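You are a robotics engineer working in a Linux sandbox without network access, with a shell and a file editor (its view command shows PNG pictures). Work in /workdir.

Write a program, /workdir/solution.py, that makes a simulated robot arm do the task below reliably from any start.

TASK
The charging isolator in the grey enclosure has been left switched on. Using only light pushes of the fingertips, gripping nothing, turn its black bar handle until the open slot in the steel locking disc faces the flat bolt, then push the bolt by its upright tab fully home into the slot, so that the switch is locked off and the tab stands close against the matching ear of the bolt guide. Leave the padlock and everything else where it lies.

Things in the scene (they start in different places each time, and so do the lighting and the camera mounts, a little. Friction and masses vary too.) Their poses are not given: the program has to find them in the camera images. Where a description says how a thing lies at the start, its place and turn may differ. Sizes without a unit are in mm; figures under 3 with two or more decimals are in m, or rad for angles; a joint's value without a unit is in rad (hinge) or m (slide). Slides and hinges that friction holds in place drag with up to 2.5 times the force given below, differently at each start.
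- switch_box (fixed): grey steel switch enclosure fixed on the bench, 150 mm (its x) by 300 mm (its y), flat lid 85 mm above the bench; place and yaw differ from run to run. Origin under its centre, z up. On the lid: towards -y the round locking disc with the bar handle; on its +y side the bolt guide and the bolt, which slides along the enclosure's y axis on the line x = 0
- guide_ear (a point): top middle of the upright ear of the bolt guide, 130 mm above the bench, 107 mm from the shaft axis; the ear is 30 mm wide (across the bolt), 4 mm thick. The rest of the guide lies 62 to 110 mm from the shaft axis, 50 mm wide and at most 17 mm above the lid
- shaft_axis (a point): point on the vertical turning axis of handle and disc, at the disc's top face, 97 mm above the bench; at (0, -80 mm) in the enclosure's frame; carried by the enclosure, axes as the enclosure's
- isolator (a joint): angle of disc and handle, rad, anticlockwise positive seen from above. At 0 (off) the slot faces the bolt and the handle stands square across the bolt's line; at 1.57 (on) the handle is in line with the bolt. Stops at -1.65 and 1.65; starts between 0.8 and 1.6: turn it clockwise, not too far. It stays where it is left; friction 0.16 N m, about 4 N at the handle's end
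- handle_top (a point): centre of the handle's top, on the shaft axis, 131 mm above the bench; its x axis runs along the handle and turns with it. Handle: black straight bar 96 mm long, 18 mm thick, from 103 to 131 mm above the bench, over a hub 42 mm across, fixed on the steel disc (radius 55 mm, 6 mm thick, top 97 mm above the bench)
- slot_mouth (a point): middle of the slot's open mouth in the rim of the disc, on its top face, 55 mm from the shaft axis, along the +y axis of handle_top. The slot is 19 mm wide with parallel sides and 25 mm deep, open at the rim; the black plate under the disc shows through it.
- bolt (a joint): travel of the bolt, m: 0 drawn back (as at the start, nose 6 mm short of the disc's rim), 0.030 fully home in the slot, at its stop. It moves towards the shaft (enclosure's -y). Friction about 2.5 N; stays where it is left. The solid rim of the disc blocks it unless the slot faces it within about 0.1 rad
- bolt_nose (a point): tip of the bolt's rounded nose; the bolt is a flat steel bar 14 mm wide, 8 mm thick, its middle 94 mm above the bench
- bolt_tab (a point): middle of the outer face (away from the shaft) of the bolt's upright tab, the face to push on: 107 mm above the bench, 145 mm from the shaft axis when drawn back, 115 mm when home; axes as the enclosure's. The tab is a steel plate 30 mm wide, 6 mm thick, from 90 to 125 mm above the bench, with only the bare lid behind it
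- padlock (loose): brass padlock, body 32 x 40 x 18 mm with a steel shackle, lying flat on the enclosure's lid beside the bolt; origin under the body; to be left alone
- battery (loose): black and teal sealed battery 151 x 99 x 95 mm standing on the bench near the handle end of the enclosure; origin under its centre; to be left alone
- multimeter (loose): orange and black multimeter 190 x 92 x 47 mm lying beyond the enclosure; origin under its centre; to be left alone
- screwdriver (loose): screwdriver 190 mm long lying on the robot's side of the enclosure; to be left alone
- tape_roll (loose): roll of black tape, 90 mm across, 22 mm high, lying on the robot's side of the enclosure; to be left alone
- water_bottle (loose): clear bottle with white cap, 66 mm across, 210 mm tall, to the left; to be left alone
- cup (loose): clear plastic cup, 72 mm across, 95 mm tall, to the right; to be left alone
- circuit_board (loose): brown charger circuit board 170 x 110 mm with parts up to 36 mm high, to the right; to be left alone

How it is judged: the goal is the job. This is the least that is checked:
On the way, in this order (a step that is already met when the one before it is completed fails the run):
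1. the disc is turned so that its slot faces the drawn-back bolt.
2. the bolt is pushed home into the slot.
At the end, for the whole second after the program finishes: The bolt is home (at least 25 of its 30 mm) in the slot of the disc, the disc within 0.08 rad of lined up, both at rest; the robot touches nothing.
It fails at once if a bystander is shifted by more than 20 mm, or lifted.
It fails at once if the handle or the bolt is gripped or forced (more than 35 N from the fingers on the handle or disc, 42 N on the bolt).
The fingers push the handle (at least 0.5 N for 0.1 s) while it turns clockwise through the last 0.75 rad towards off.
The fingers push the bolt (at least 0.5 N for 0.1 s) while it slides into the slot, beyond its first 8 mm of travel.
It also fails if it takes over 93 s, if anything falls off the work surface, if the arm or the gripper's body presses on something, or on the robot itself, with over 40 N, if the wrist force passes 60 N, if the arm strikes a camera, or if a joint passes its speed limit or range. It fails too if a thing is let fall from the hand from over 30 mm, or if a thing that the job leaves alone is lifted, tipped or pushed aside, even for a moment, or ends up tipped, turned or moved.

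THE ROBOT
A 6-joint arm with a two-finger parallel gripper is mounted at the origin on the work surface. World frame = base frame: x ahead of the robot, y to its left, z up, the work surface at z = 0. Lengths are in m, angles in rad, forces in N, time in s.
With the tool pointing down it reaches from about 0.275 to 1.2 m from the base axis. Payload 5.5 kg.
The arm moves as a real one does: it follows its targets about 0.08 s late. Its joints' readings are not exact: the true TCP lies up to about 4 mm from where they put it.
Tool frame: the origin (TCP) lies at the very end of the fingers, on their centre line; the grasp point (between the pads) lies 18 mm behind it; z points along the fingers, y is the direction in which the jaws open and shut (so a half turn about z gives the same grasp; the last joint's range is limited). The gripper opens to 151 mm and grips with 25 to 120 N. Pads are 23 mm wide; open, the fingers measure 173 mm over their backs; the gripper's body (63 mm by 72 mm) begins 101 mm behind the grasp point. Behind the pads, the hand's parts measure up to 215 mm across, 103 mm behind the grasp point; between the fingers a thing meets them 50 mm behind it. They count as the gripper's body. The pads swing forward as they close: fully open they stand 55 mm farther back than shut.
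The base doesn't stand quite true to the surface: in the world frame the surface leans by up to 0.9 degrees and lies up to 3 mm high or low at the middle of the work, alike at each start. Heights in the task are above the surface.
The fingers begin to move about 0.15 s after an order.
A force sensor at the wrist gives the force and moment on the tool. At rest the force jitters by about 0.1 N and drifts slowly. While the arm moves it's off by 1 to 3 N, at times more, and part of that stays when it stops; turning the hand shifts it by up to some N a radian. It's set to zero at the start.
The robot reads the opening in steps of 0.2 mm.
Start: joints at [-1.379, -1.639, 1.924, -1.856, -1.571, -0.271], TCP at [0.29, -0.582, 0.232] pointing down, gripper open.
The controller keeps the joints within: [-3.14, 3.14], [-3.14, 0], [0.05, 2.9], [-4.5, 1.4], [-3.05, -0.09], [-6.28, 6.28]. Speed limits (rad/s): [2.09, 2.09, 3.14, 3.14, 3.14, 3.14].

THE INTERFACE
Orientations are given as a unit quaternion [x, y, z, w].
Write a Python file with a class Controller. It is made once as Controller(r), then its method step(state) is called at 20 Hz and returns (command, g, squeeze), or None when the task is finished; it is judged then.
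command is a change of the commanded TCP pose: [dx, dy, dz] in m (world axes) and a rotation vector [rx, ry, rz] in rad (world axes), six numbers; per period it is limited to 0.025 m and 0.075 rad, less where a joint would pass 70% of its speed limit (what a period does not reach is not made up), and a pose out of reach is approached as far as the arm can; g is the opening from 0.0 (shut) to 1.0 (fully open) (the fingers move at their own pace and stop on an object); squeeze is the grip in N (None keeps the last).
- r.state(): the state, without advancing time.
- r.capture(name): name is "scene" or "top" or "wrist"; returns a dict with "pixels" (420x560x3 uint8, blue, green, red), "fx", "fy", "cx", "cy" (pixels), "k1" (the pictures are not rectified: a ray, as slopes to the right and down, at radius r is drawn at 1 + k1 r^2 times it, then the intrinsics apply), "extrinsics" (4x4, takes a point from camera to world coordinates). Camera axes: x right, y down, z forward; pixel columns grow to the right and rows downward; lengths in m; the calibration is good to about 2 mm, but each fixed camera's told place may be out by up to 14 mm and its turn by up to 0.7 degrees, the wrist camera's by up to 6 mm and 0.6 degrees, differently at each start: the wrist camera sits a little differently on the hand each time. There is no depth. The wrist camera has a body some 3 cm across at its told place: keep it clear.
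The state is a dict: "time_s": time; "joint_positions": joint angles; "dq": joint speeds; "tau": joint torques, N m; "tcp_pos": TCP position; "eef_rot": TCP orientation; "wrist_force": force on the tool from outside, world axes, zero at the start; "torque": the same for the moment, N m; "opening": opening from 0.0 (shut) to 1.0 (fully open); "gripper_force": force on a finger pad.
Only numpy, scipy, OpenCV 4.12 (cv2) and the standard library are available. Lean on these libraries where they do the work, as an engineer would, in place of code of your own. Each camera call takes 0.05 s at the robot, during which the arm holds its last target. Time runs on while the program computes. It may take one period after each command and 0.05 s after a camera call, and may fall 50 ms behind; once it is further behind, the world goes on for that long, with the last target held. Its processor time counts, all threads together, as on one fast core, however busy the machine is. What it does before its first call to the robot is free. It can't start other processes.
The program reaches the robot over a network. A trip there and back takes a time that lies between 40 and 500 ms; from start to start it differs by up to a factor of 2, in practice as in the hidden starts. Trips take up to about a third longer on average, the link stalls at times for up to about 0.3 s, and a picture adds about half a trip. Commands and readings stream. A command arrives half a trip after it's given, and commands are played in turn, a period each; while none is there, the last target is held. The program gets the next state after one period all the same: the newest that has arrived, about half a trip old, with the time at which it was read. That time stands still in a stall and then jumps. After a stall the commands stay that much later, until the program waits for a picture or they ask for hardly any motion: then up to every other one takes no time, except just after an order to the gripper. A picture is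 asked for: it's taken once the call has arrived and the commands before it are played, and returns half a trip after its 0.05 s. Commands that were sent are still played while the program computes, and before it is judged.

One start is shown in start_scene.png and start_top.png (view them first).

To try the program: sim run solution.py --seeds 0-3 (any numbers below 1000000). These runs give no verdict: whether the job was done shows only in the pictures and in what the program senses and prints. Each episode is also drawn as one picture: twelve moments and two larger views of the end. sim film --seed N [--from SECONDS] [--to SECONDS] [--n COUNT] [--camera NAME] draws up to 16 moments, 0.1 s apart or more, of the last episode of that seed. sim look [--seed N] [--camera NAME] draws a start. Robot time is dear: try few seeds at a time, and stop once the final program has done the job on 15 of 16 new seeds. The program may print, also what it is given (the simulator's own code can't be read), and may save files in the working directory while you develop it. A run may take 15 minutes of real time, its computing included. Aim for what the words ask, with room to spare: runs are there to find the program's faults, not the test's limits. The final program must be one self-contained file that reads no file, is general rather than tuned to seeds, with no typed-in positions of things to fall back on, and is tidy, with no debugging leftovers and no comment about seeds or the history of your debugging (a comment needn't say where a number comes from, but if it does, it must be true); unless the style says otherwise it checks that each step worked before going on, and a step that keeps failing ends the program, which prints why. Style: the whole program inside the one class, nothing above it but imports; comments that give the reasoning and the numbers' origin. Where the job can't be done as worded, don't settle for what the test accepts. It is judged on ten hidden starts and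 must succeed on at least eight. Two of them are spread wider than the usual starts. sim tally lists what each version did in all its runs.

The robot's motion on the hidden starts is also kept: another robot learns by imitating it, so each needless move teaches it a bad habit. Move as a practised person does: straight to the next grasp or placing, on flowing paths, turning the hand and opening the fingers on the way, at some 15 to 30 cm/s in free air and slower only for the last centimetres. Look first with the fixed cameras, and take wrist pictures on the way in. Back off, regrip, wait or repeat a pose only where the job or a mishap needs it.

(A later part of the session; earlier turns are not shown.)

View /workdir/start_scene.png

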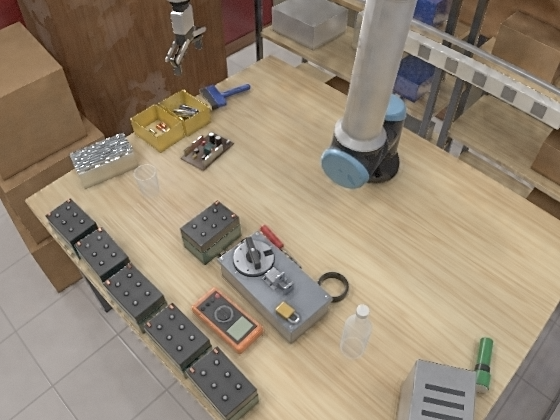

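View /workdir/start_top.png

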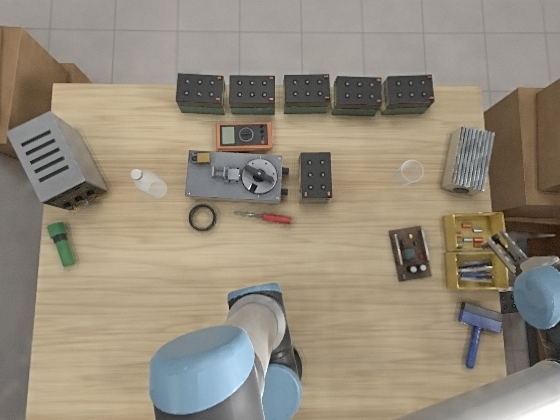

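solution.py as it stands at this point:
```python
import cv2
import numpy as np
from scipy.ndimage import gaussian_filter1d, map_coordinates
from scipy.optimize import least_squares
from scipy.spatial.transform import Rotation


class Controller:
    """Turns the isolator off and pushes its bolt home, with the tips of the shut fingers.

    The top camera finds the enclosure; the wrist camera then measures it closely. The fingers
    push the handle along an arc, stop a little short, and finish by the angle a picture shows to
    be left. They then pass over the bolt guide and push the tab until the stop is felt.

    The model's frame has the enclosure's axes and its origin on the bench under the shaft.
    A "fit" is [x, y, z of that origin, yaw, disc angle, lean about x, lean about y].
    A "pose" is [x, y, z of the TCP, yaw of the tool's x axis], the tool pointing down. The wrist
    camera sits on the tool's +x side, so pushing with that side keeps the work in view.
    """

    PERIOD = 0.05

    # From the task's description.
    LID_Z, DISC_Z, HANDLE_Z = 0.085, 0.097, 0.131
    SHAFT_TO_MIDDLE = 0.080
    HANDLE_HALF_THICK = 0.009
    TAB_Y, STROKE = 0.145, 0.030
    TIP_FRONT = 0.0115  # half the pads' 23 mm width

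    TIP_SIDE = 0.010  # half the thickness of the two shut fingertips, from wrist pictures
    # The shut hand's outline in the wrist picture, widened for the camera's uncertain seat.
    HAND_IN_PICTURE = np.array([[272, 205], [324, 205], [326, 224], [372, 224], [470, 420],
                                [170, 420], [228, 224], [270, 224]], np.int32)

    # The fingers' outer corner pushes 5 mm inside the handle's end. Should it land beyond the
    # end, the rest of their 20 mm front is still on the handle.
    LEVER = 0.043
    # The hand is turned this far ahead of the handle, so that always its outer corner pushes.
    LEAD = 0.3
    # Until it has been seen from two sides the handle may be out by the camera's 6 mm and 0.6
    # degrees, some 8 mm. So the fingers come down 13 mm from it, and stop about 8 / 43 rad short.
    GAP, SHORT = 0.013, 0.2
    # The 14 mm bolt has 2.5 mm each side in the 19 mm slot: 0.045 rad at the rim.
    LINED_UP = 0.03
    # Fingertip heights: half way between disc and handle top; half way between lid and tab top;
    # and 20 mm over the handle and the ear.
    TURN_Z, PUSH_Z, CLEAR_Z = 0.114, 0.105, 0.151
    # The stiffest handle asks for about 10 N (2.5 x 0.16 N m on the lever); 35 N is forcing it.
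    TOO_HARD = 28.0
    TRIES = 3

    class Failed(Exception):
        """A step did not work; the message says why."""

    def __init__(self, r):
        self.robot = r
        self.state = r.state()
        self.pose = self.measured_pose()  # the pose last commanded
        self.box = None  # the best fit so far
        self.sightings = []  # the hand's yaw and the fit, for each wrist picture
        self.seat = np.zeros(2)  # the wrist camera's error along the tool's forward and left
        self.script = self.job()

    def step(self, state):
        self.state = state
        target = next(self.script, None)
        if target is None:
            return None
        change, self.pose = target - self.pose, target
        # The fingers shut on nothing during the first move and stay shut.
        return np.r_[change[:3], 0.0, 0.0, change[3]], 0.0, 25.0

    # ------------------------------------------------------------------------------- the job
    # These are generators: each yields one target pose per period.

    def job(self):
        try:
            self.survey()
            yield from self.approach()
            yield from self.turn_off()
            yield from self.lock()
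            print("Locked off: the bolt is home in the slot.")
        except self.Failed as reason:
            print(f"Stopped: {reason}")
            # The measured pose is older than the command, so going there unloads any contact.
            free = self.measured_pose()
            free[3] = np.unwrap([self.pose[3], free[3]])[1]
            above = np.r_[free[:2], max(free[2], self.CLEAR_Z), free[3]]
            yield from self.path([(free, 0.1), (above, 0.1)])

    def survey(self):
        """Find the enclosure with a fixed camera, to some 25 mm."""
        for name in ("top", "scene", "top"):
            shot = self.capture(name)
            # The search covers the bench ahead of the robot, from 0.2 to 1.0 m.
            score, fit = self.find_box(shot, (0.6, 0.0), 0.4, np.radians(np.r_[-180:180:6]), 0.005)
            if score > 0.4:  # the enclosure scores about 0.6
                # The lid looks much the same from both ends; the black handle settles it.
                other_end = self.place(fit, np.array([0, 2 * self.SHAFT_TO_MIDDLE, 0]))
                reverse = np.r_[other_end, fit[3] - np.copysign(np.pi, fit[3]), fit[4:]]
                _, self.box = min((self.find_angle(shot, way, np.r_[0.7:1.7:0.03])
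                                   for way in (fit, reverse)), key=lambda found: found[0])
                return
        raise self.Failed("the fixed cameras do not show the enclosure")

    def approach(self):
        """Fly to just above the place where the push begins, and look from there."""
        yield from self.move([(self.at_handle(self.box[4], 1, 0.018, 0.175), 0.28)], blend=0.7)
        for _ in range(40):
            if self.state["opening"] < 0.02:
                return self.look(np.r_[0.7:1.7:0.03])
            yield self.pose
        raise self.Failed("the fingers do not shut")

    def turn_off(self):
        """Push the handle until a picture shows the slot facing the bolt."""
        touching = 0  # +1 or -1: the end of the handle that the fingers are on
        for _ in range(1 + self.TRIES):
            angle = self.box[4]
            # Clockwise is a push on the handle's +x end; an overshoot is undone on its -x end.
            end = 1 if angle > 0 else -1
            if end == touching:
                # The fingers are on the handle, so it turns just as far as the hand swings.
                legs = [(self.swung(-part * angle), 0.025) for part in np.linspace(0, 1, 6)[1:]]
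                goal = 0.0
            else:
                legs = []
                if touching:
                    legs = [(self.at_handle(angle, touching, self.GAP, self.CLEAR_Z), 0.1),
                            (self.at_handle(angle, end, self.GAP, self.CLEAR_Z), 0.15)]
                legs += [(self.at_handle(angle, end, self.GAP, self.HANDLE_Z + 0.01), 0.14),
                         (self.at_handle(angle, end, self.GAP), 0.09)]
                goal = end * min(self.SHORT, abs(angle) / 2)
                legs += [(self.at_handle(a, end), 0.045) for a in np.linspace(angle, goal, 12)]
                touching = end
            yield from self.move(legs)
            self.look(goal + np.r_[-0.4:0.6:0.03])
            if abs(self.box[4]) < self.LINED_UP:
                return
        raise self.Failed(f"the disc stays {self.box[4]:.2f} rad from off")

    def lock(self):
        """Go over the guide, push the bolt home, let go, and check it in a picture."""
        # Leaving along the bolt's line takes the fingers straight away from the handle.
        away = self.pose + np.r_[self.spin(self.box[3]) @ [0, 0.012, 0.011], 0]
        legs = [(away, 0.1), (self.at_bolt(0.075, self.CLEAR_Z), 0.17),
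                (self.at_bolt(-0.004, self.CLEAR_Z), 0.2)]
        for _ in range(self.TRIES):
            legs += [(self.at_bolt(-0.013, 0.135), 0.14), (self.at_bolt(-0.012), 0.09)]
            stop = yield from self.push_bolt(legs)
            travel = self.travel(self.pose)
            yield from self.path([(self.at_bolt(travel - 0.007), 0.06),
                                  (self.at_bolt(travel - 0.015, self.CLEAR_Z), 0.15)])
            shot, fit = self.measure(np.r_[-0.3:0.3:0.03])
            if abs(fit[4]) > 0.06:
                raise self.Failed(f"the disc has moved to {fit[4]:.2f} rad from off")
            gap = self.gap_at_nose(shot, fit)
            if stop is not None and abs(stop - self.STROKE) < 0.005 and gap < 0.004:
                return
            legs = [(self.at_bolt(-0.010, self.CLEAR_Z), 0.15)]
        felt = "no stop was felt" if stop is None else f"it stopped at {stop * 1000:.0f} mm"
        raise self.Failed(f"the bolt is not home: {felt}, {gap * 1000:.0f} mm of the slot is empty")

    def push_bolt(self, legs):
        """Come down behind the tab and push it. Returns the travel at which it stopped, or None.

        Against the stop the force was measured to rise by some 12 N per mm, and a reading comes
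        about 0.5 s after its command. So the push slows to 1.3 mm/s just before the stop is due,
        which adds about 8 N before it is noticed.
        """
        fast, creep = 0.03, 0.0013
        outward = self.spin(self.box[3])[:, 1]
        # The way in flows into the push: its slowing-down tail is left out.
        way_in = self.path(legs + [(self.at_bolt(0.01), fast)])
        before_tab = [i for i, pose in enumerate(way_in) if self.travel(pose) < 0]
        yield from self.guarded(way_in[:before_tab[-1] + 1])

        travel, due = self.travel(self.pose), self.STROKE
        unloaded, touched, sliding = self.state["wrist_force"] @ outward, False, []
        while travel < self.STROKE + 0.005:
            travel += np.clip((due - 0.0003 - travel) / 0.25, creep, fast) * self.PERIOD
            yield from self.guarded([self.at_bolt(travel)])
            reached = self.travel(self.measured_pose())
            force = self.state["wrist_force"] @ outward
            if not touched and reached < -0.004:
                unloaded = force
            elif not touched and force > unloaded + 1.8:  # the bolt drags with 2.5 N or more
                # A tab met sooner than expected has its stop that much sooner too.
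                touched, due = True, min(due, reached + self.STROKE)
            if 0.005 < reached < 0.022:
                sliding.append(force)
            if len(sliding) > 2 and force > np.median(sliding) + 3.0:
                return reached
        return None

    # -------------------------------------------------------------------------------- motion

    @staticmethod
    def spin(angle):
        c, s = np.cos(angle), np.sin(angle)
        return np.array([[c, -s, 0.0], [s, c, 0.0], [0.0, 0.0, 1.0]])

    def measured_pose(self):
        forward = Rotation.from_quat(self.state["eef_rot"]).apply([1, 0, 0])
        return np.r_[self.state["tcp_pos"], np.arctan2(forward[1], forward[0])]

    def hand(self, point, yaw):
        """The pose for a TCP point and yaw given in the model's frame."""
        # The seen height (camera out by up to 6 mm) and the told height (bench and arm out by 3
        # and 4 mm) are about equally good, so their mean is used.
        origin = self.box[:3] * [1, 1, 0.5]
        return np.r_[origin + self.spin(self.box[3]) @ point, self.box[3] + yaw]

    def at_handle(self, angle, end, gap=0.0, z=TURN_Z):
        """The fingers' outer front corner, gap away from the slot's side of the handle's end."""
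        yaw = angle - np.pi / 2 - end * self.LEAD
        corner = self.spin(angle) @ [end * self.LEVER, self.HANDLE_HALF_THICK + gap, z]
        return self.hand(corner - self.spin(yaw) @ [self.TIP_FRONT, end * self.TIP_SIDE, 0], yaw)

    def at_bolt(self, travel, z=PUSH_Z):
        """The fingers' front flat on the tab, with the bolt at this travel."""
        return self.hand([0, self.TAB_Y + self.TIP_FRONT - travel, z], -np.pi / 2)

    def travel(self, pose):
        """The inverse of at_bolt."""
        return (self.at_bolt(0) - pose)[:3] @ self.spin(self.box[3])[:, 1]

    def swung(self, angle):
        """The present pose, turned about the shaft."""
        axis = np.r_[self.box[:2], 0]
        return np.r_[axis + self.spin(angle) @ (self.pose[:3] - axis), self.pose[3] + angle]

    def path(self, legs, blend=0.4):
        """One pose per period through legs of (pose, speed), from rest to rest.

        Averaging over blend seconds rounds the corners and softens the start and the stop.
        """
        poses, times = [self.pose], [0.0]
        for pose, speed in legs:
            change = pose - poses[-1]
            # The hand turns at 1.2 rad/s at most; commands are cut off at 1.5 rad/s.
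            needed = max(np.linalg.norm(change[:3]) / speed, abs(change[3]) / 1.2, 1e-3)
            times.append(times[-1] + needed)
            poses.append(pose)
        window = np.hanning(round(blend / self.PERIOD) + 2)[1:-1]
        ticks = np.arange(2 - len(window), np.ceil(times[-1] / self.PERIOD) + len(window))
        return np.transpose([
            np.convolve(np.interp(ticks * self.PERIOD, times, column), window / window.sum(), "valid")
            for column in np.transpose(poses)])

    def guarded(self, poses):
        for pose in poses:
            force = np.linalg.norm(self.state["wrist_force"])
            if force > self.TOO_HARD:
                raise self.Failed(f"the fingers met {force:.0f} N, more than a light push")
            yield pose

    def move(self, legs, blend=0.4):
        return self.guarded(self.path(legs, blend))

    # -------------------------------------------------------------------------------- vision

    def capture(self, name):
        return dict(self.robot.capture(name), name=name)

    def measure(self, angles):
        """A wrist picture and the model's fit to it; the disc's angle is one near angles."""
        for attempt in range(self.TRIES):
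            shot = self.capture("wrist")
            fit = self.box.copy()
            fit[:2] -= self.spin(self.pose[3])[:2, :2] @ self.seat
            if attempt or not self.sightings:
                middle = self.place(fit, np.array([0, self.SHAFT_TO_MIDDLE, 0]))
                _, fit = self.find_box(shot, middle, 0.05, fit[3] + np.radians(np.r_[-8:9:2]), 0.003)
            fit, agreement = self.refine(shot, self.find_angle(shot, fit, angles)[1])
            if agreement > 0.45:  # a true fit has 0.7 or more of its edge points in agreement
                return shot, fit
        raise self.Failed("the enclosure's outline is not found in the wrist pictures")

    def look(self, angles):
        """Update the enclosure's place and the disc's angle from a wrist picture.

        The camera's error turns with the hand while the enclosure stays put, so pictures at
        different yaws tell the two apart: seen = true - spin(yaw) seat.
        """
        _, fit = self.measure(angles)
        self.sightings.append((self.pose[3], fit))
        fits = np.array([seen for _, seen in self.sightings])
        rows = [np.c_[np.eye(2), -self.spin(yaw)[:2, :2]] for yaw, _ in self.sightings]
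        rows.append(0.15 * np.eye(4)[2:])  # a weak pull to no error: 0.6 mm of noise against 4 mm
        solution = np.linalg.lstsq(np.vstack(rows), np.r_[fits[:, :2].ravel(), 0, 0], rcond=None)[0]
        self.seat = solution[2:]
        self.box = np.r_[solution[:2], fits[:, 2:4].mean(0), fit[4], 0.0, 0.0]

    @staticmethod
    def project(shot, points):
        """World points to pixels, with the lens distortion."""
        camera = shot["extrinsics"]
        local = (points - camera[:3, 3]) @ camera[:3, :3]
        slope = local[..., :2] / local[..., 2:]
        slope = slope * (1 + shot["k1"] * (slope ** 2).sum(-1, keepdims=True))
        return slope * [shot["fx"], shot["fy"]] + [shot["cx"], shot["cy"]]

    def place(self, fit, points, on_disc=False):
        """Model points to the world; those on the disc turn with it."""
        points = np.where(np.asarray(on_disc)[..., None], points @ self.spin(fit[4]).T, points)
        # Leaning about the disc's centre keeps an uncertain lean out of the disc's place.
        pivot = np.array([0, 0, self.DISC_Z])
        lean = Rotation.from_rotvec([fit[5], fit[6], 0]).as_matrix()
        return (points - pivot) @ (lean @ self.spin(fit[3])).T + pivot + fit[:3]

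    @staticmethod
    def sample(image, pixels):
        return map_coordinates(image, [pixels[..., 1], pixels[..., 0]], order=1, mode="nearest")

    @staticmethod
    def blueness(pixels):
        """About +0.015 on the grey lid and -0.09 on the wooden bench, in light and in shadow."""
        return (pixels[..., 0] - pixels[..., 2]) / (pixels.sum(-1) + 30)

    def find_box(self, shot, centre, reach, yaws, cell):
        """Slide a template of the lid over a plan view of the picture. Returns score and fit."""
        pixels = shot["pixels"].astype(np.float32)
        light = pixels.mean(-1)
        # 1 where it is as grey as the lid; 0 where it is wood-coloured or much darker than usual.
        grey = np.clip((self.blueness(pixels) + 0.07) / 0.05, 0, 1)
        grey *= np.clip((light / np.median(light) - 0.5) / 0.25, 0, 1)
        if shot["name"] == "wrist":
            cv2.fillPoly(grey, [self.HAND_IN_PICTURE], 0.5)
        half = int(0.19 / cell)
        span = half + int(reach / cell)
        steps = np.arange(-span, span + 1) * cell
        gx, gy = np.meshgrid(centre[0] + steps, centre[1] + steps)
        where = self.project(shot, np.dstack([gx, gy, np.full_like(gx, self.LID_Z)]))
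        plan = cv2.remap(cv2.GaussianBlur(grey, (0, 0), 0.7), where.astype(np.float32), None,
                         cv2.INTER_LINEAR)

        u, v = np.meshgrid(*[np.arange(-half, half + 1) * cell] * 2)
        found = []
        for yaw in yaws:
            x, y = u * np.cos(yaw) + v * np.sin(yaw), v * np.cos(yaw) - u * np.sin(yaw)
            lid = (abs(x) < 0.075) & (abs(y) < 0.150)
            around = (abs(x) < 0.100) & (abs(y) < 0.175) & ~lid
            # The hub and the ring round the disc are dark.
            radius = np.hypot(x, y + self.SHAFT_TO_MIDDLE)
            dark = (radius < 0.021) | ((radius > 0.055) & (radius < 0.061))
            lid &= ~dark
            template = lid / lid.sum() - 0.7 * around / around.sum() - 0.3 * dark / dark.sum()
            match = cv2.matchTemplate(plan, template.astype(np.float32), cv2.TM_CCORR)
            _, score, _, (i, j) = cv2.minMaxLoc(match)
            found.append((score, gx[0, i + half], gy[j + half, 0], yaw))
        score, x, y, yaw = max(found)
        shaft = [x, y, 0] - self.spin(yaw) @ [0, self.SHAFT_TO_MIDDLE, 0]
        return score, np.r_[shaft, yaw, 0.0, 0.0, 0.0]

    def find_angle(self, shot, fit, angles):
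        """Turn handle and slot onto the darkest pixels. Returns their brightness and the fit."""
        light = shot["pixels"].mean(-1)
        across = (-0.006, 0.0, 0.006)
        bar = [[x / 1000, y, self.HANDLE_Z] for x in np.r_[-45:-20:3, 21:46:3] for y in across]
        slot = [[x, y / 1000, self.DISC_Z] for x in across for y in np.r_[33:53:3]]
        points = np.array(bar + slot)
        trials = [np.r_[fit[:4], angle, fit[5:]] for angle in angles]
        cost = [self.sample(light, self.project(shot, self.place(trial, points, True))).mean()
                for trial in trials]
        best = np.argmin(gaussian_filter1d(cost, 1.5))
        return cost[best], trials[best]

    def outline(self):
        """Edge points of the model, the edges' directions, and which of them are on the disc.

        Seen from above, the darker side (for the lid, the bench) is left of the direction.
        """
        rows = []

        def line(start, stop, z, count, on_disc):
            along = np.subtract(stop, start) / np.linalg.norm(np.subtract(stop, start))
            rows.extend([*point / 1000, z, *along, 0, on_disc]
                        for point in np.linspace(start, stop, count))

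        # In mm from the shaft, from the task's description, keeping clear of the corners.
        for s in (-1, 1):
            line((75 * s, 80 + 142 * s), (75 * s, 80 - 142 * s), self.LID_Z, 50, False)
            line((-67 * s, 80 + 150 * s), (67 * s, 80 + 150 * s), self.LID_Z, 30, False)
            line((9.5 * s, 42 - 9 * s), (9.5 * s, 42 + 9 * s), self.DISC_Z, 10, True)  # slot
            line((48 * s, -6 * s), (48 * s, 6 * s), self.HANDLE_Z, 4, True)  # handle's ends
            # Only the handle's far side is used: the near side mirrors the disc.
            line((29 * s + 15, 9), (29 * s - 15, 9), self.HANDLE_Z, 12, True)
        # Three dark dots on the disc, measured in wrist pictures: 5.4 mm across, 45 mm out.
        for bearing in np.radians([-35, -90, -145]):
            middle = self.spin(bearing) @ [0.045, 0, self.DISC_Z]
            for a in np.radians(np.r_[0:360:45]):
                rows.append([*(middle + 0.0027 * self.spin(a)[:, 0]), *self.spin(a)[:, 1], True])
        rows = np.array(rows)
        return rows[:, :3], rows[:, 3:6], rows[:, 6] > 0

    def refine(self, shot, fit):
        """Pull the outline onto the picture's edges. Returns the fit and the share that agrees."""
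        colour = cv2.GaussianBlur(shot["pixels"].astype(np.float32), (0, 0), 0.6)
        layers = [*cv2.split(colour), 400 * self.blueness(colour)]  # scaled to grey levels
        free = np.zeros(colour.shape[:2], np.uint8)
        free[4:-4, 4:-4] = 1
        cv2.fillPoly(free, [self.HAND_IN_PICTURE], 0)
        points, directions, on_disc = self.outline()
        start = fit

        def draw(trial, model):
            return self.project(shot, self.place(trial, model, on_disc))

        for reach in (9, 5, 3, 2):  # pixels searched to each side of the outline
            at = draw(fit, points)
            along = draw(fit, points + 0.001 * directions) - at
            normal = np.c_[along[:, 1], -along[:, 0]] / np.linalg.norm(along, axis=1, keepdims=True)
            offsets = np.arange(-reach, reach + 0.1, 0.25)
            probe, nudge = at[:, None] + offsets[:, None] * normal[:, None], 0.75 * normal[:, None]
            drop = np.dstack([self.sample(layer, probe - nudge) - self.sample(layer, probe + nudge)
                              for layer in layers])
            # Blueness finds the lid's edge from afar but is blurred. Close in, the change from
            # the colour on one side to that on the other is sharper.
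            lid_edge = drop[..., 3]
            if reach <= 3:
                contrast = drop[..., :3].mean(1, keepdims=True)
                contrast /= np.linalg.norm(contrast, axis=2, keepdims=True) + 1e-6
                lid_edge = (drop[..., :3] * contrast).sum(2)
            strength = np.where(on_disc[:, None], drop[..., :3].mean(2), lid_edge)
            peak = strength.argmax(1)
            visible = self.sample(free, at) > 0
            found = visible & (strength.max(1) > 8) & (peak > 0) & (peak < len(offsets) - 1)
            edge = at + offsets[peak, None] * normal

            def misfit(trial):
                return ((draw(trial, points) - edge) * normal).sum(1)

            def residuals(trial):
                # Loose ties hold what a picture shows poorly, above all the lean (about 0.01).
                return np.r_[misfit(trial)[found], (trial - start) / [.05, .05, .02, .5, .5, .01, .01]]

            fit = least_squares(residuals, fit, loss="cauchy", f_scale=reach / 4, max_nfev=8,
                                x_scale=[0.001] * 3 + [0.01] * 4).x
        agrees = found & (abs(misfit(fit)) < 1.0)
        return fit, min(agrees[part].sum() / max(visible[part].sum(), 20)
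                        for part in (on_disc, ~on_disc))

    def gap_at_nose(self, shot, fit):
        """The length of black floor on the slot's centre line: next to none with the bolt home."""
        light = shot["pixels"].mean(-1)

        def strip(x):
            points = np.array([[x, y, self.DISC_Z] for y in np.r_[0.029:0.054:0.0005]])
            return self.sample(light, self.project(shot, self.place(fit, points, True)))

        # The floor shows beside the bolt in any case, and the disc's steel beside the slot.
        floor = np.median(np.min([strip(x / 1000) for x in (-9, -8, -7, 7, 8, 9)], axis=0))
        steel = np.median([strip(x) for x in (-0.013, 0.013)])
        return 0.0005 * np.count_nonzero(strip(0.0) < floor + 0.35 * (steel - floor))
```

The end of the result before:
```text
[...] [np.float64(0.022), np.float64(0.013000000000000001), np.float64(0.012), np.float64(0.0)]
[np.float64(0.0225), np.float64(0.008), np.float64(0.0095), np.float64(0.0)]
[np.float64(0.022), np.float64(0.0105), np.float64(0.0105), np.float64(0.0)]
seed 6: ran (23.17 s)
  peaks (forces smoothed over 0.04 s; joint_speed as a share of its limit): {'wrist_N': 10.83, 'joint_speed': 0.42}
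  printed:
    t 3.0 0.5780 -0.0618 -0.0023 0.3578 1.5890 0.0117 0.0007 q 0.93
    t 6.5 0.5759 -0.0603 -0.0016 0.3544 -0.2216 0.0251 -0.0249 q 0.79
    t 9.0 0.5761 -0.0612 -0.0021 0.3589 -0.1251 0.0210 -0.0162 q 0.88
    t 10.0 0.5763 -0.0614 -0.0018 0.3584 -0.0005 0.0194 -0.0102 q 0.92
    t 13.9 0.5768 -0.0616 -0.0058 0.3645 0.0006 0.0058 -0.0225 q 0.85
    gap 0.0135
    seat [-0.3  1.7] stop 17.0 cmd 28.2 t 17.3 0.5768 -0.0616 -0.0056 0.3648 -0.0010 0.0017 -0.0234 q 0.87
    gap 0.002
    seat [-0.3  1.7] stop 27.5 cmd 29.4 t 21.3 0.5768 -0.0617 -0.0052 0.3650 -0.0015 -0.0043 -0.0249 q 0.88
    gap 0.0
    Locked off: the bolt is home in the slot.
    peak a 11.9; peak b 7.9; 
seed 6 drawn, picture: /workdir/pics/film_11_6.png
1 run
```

```bash
cd /workdir; python3 - <<'E'
s=open('solution.py').read()
def rep(a,b):
    global s
    assert s.count(a)==1,a
    s=s.replace(a,b)
rep("""            if 0.005 < reached < 0.022:
                sliding.append(force)
            if len(sliding) > 2 and force > np.median(sliding) + 3.0:
                return reached
""","""            if touched and 0.005 < reached < 0.022:
                sliding.append(force)
            # The stop is a rise above the drag that was felt, or else above the most there can
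            # be (2.5 x 2.5 N). The bump of meeting the tab does not count.
            drag = np.median(sliding) if len(sliding) > 2 else unloaded + 6.5
            if reached > 0.003 and force > drag + 3.0:
                return reached
""")
rep("""            if stop is not None and abs(stop - self.STROKE) < 0.005 and gap < 0.004:
""","""            # Touch and sight must agree; each is good to a millimetre or two.
            if stop is not None and abs(stop - self.STROKE) < 0.004 and gap < 0.003:
""")
rep("""            if abs(fit[4]) > 0.06:
""","""            if abs(fit[4]) > 0.06:  # more than the bolt's play in the slot
""")
open('solution.py','w').write(s)
E
cat solution.py devtail.py > dev.py
(cat dev.py; cat <<'E'
Dev = Controller
class Controller(Dev):
    n=0
    def push_bolt(self,legs):
        self.n+=1
        if self.n>1: return (yield from super().push_bolt(legs))
        for p in super().push_bolt(legs):
            if p[2]<0.11 and 0.018<self.travel(p)<0.03 and abs(p[3]-self.at_bolt(0)[3])<.01: return None
            yield p
E
) > fault.py; sim run fault.py --seeds 7-7; sim run dev.py --seeds 11-11;  sim run dev.py --seeds 25-25
```

```text
seed 7: ran (18.12 s)
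  peaks (forces smoothed over 0.04 s; joint_speed as a share of its limit): {'wrist_N': 10.2, 'joint_speed': 0.32}
  printed:
    t 3.7 0.5285 0.0766 -0.0052 -0.0670 1.0375 0.0199 -0.0048 q 0.93
    t 6.3 0.5291 0.0753 -0.0046 -0.0663 0.2408 0.0213 -0.0090 q 0.93
    t 7.6 0.5290 0.0751 -0.0051 -0.0659 -0.0020 0.0187 -0.0197 q 0.94
    t 11.3 0.5301 0.0758 -0.0078 -0.0664 0.0036 0.0254 -0.0207 q 0.78
    gap 0.0135
    seat [ 0.3 -1.5] stop 29.4 cmd 30.4 t 16.2 0.5299 0.0758 -0.0077 -0.0670 0.0052 0.0242 -0.0195 q 0.80
    gap 0.0
    Locked off: the bolt is home in the slot.
    peak a 8.6; peak b 10.2; 
seed 7 drawn, picture: /workdir/pics/film_12_7.png
1 run
seed 11: ran (15.85 s)
  peaks (forces smoothed over 0.04 s; joint_speed as a share of its limit): {'wrist_N': 18.29, 'joint_speed': 0.31}
  printed:
    t 3.2 0.5073 -0.0870 -0.0098 -1.0133 0.9143 0.0103 -0.0099 q 0.93
    t 5.9 0.5115 -0.0879 -0.0098 -1.0157 0.3156 0.0062 -0.0115 q 0.93
    t 7.5 0.5129 -0.0891 -0.0087 -1.0162 -0.0114 0.0041 -0.0303 q 0.86
    seat [4.9 3.1] stop 29.3 cmd 30.5 t 13.7 0.5104 -0.0881 -0.0100 -1.0150 -0.0052 -0.0016 -0.0018 q 0.87
    gap 0.0
    Locked off: the bolt is home in the slot.
    peak a 15.9; peak b 18.7; 
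seed 11 drawn, picture: /workdir/pics/film_13_11.png
1 run
seed 25: ran (14.38 s)
  peaks (forces smoothed over 0.04 s; joint_speed as a share of its limit): {'wrist_N': 12.89, 'joint_speed': 0.33}
  printed:
    t 2.6 0.5228 -0.2126 -0.0095 0.0957 0.8021 0.0092 0.0019 q 0.84
    t 5.0 0.5240 -0.2146 -0.0094 0.0922 0.2832 -0.0036 0.0021 q 0.91
    t 6.5 0.5246 -0.2159 -0.0079 0.0906 0.0103 0.0074 0.0012 q 0.96
    seat [ 1.3 -3.8] stop 29.7 cmd 30.9 t 12.5 0.5245 -0.2145 -0.0084 0.0951 0.0005 -0.0023 -0.0006 q 0.85
    gap 0.0
    Locked off: the bolt is home in the slot.
    peak a 13.4; peak b 13.7; 
seed 25 drawn, picture: /workdir/pics/film_14_25.png
1 run
```

```bash
cd /workdir; sim run solution.py --seeds 1000-1007 | tee r1.txt
cat > ends.py <<'E'
import cv2,numpy as np,sys,re
ims=[]
for l in open(sys.argv[1]):
    m=re.match(r'seed (\d+) drawn, picture: (\S+)',l)
    if m:
        im=cv2.resize(cv2.imread(m[2])[675:945,215:425],None,fx=2.2,fy=2.2,interpolation=cv2.INTER_CUBIC); cv2.putText(im,m[1],(5,25),0,.8,(0,0,255),2); ims.append(im)
cv2.imwrite('v.png',np.vstack([np.hstack(ims[i:i+4]) for i in range(0,len(ims),4)]))
E
python3 ends.py r1.txt
```

View /workdir/v.png

```text
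seed 1000: ran (15.69 s)
  peaks (forces smoothed over 0.04 s; joint_speed as a share of its limit): {'wrist_N': 12.03, 'joint_speed': 0.33}
  printed:
    Locked off: the bolt is home in the slot.
seed 1001: ran (15.15 s)
  peaks (forces smoothed over 0.04 s; joint_speed as a share of its limit): {'wrist_N': 19.47, 'joint_speed': 0.34}
  printed:
    Locked off: the bolt is home in the slot.
seed 1002: ran (15.07 s, 0.07 s of it while the program computed)
  peaks (forces smoothed over 0.04 s; joint_speed as a share of its limit): {'wrist_N': 11.72, 'joint_speed': 0.34}
  printed:
    Locked off: the bolt is home in the slot.
seed 1003: ran (16.3 s)
  peaks (forces smoothed over 0.04 s; joint_speed as a share of its limit): {'wrist_N': 18.14, 'joint_speed': 0.34}
  printed:
    Locked off: the bolt is home in the slot.
seed 1004: ran (16.73 s, 0.07 s of it while the program computed)
  peaks (forces smoothed over 0.04 s; joint_speed as a share of its limit): {'wrist_N': 16.11, 'joint_speed': 0.34}
  printed:
    Locked off: the bolt is home in the slot.
seed 1005: ran (15.9 s)
  peaks (forces smoothed over 0.04 s; joint_speed as a share of its limit): {'wrist_N': 14.22, 'joint_speed': 0.35}
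  printed:
    Locked off: the bolt is home in the slot.
seed 1006: ran (16.19 s)
  peaks (forces smoothed over 0.04 s; joint_speed as a share of its limit): {'wrist_N': 12.18, 'joint_speed': 0.33}
  printed:
    Locked off: the bolt is home in the slot.
seed 1007: ran (14.98 s)
  peaks (forces smoothed over 0.04 s; joint_speed as a share of its limit): {'wrist_N': 11.15, 'joint_speed': 0.32}
  printed:
    Locked off: the bolt is home in the slot.
seed 1000 drawn, picture: /workdir/pics/film_22_1000.png
seed 1001 drawn, picture: /workdir/pics/film_22_1001.png
seed 1002 drawn, picture: /workdir/pics/film_22_1002.png
seed 1003 drawn, picture: /workdir/pics/film_22_1003.png
seed 1004 drawn, picture: /workdir/pics/film_22_1004.png
seed 1005 drawn, picture: /workdir/pics/film_22_1005.png
seed 1006 drawn, picture: /workdir/pics/film_22_1006.png
seed 1007 drawn, picture: /workdir/pics/film_22_1007.png
8 run
```

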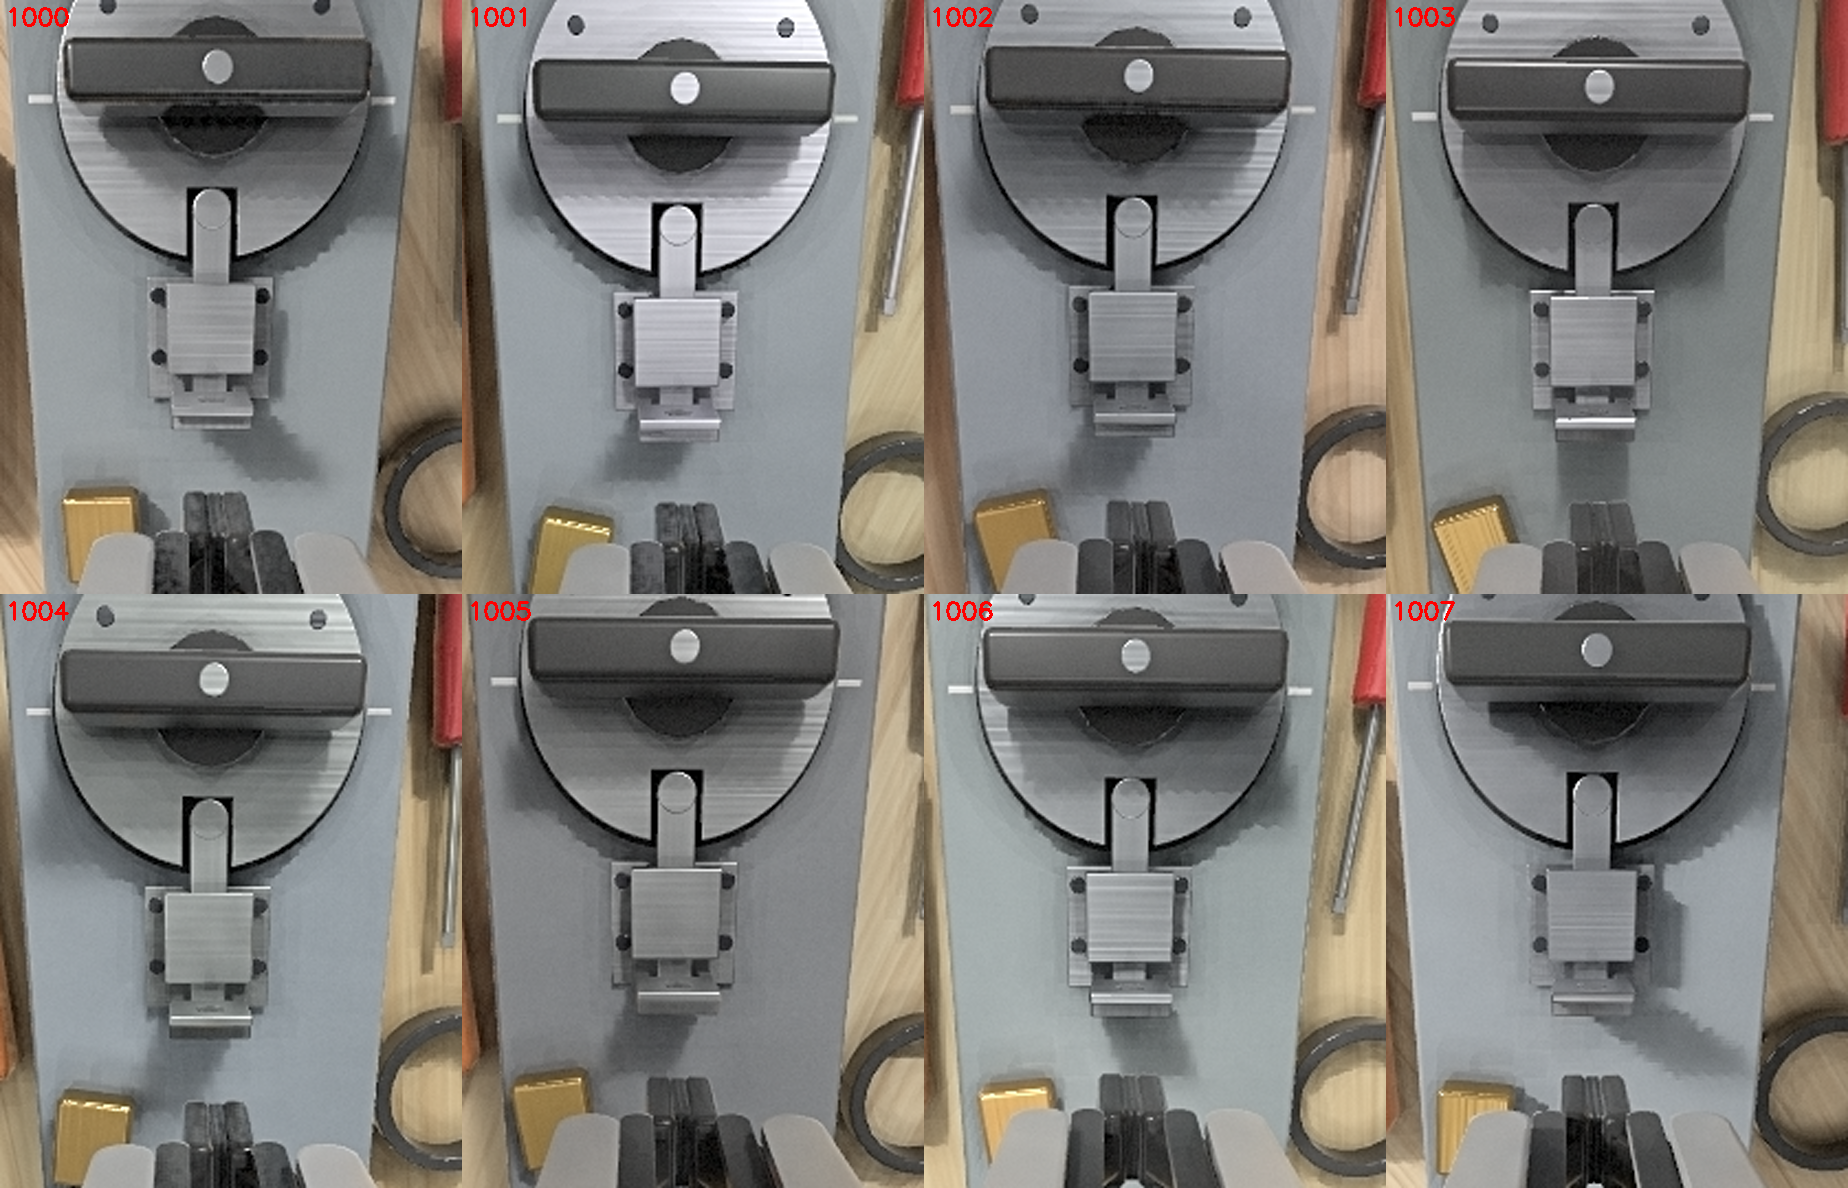

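```bash
cd /workdir; sim run solution.py --seeds 1008-1015 | tee r2.txt | grep -v drawn; python3 ends.py r2.txt; p=$(sim film --seed 1001 --from 3.5 --to 15 --n 16 --camera wrist | grep -o '/workdir\S*png'); cp $p f.png; sim tally; awk 'length>100' solution.py
```

View /workdir/v.png

View /workdir/f.png

```text
seed 1008: ran (15.39 s)
  peaks (forces smoothed over 0.04 s; joint_speed as a share of its limit): {'wrist_N': 13.33, 'joint_speed': 0.36}
  printed:
    Locked off: the bolt is home in the slot.
seed 1009: ran (15.78 s)
  peaks (forces smoothed over 0.04 s; joint_speed as a share of its limit): {'wrist_N': 17.02, 'joint_speed': 0.34}
  printed:
    Locked off: the bolt is home in the slot.
seed 1010: ran (15.32 s, 0.12 s of it while the program computed)
  peaks (forces smoothed over 0.04 s; joint_speed as a share of its limit): {'wrist_N': 19.83, 'joint_speed': 0.36}
  printed:
    Locked off: the bolt is home in the slot.
seed 1011: ran (15.45 s, 0.07 s of it while the program computed)
  peaks (forces smoothed over 0.04 s; joint_speed as a share of its limit): {'wrist_N': 18.06, 'joint_speed': 0.31}
  printed:
    Locked off: the bolt is home in the slot.
seed 1012: ran (16.32 s, 0.09 s of it while the program computed)
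  peaks (forces smoothed over 0.04 s; joint_speed as a share of its limit): {'wrist_N': 16.9, 'joint_speed': 0.35}
  printed:
    Locked off: the bolt is home in the slot.
seed 1013: ran (15.69 s)
  peaks (forces smoothed over 0.04 s; joint_speed as a share of its limit): {'wrist_N': 13.27, 'joint_speed': 0.34}
  printed:
    Locked off: the bolt is home in the slot.
seed 1014: ran (15.62 s)
  peaks (forces smoothed over 0.04 s; joint_speed as a share of its limit): {'wrist_N': 13.21, 'joint_speed': 0.34}
  printed:
    Locked off: the bolt is home in the slot.
seed 1015: ran (15.39 s, 0.06 s of it while the program computed)
  peaks (forces smoothed over 0.04 s; joint_speed as a share of its limit): {'wrist_N': 12.13, 'joint_speed': 0.32}
  printed:
    Locked off: the bolt is home in the slot.
8 run
version 1, probe.py: 1 runs, on seeds 0; peak wrist force 0 N, highest fall 0 mm, largest shift of a thing to be left alone 0 mm
version 2, probe.py: 3 runs, on seeds 0-2; peak wrist force 4 N, highest fall 0 mm, largest shift of a thing to be left alone 0 mm
version 3, solution.py: 2 runs, on seeds 0-1; peak wrist force 22 N, highest fall 0 mm, largest shift of a thing to be left alone 0 mm
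version 4, dev.py: 4 runs, on seeds 2-5; peak wrist force 17 N, highest fall 0 mm, largest shift of a thing to be left alone 0 mm
version 5, fault.py: 1 runs, on seeds 6; peak wrist force 11 N, highest fall 0 mm, largest shift of a thing to be left alone 0 mm
version 6, fault.py: 1 runs, on seeds 7; peak wrist force 10 N, highest fall 0 mm, largest shift of a thing to be left alone 0 mm
version 7, dev.py: 2 runs, on seeds 11,25; peak wrist force 18 N, highest fall 0 mm, largest shift of a thing to be left alone 0 mm
version 8, solution.py as it stands: 16 runs, on seeds 1000-1015; peak wrist force 20 N, highest fall 0 mm, largest shift of a thing to be left alone 0 mm
            np.convolve(np.interp(ticks * self.PERIOD, times, column), window / window.sum(), "valid")
                _, fit = self.find_box(shot, middle, 0.05, fit[3] + np.radians(np.r_[-8:9:2]), 0.003)
                return np.r_[misfit(trial)[found], (trial - start) / [.05, .05, .02, .5, .5, .01, .01]]
```

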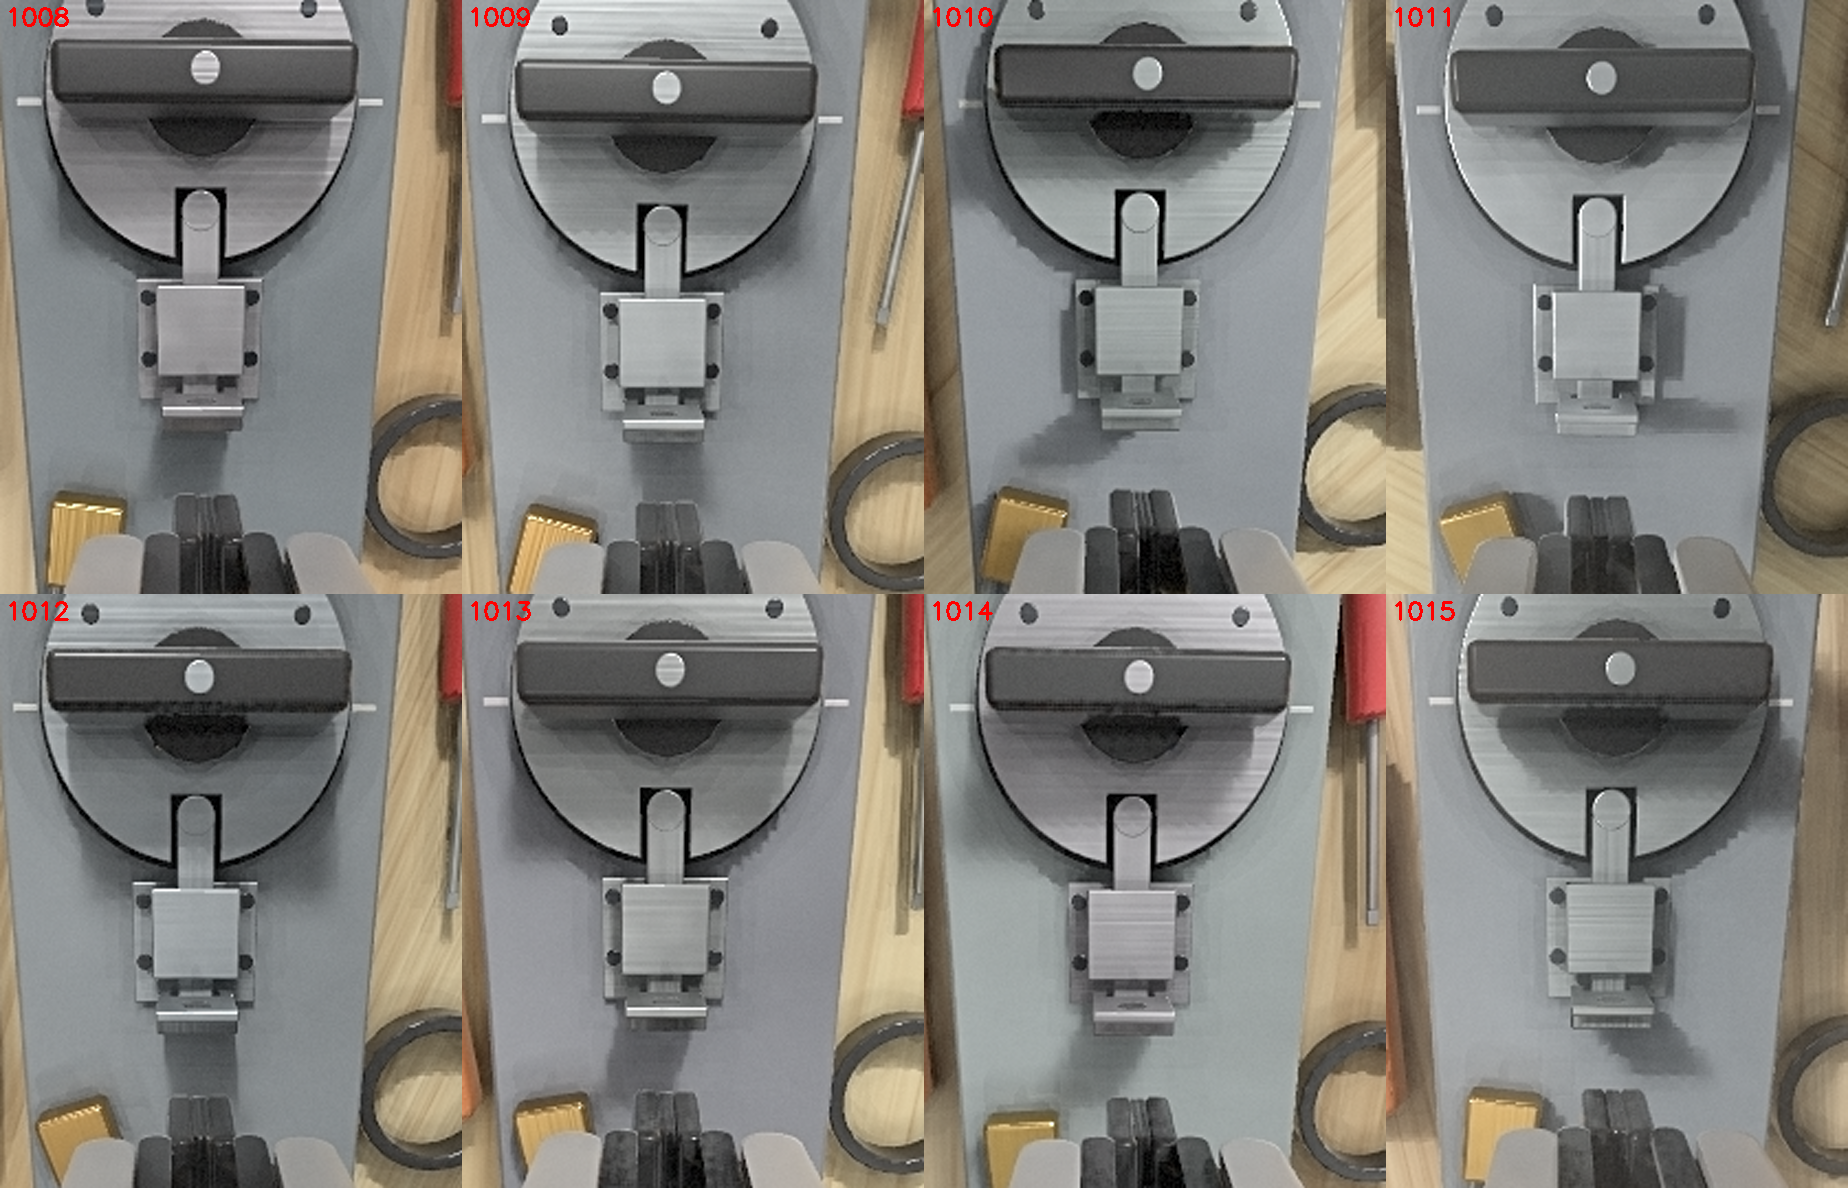

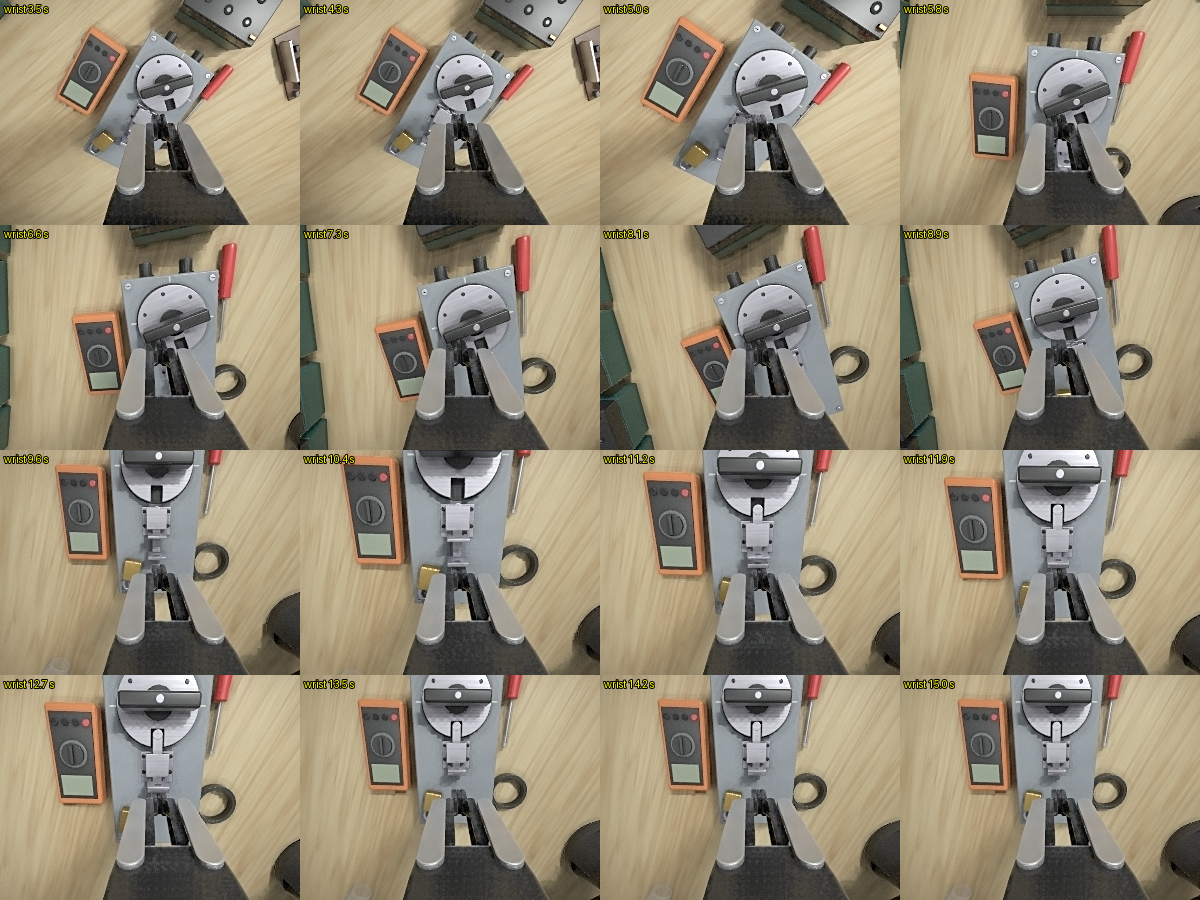

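```bash
cd /workdir; rm -rf data __pycache__ t.py t2.py lg.py fin.py ends.py coarse.py probe.py dev.py devtail.py fault.py looks.txt r1.txt r2.txt v.png f.png; ls; grep -niE "seed|pickle|open\(|dbg" solution.py; sim tally | tail -1
```

```text
pics
solution.py
start_scene.png
start_top.png
version 8, solution.py as it stands: 16 runs, on seeds 1000-1015; peak wrist force 20 N, highest fall 0 mm, largest shift of a thing to be left alone 0 mm
```

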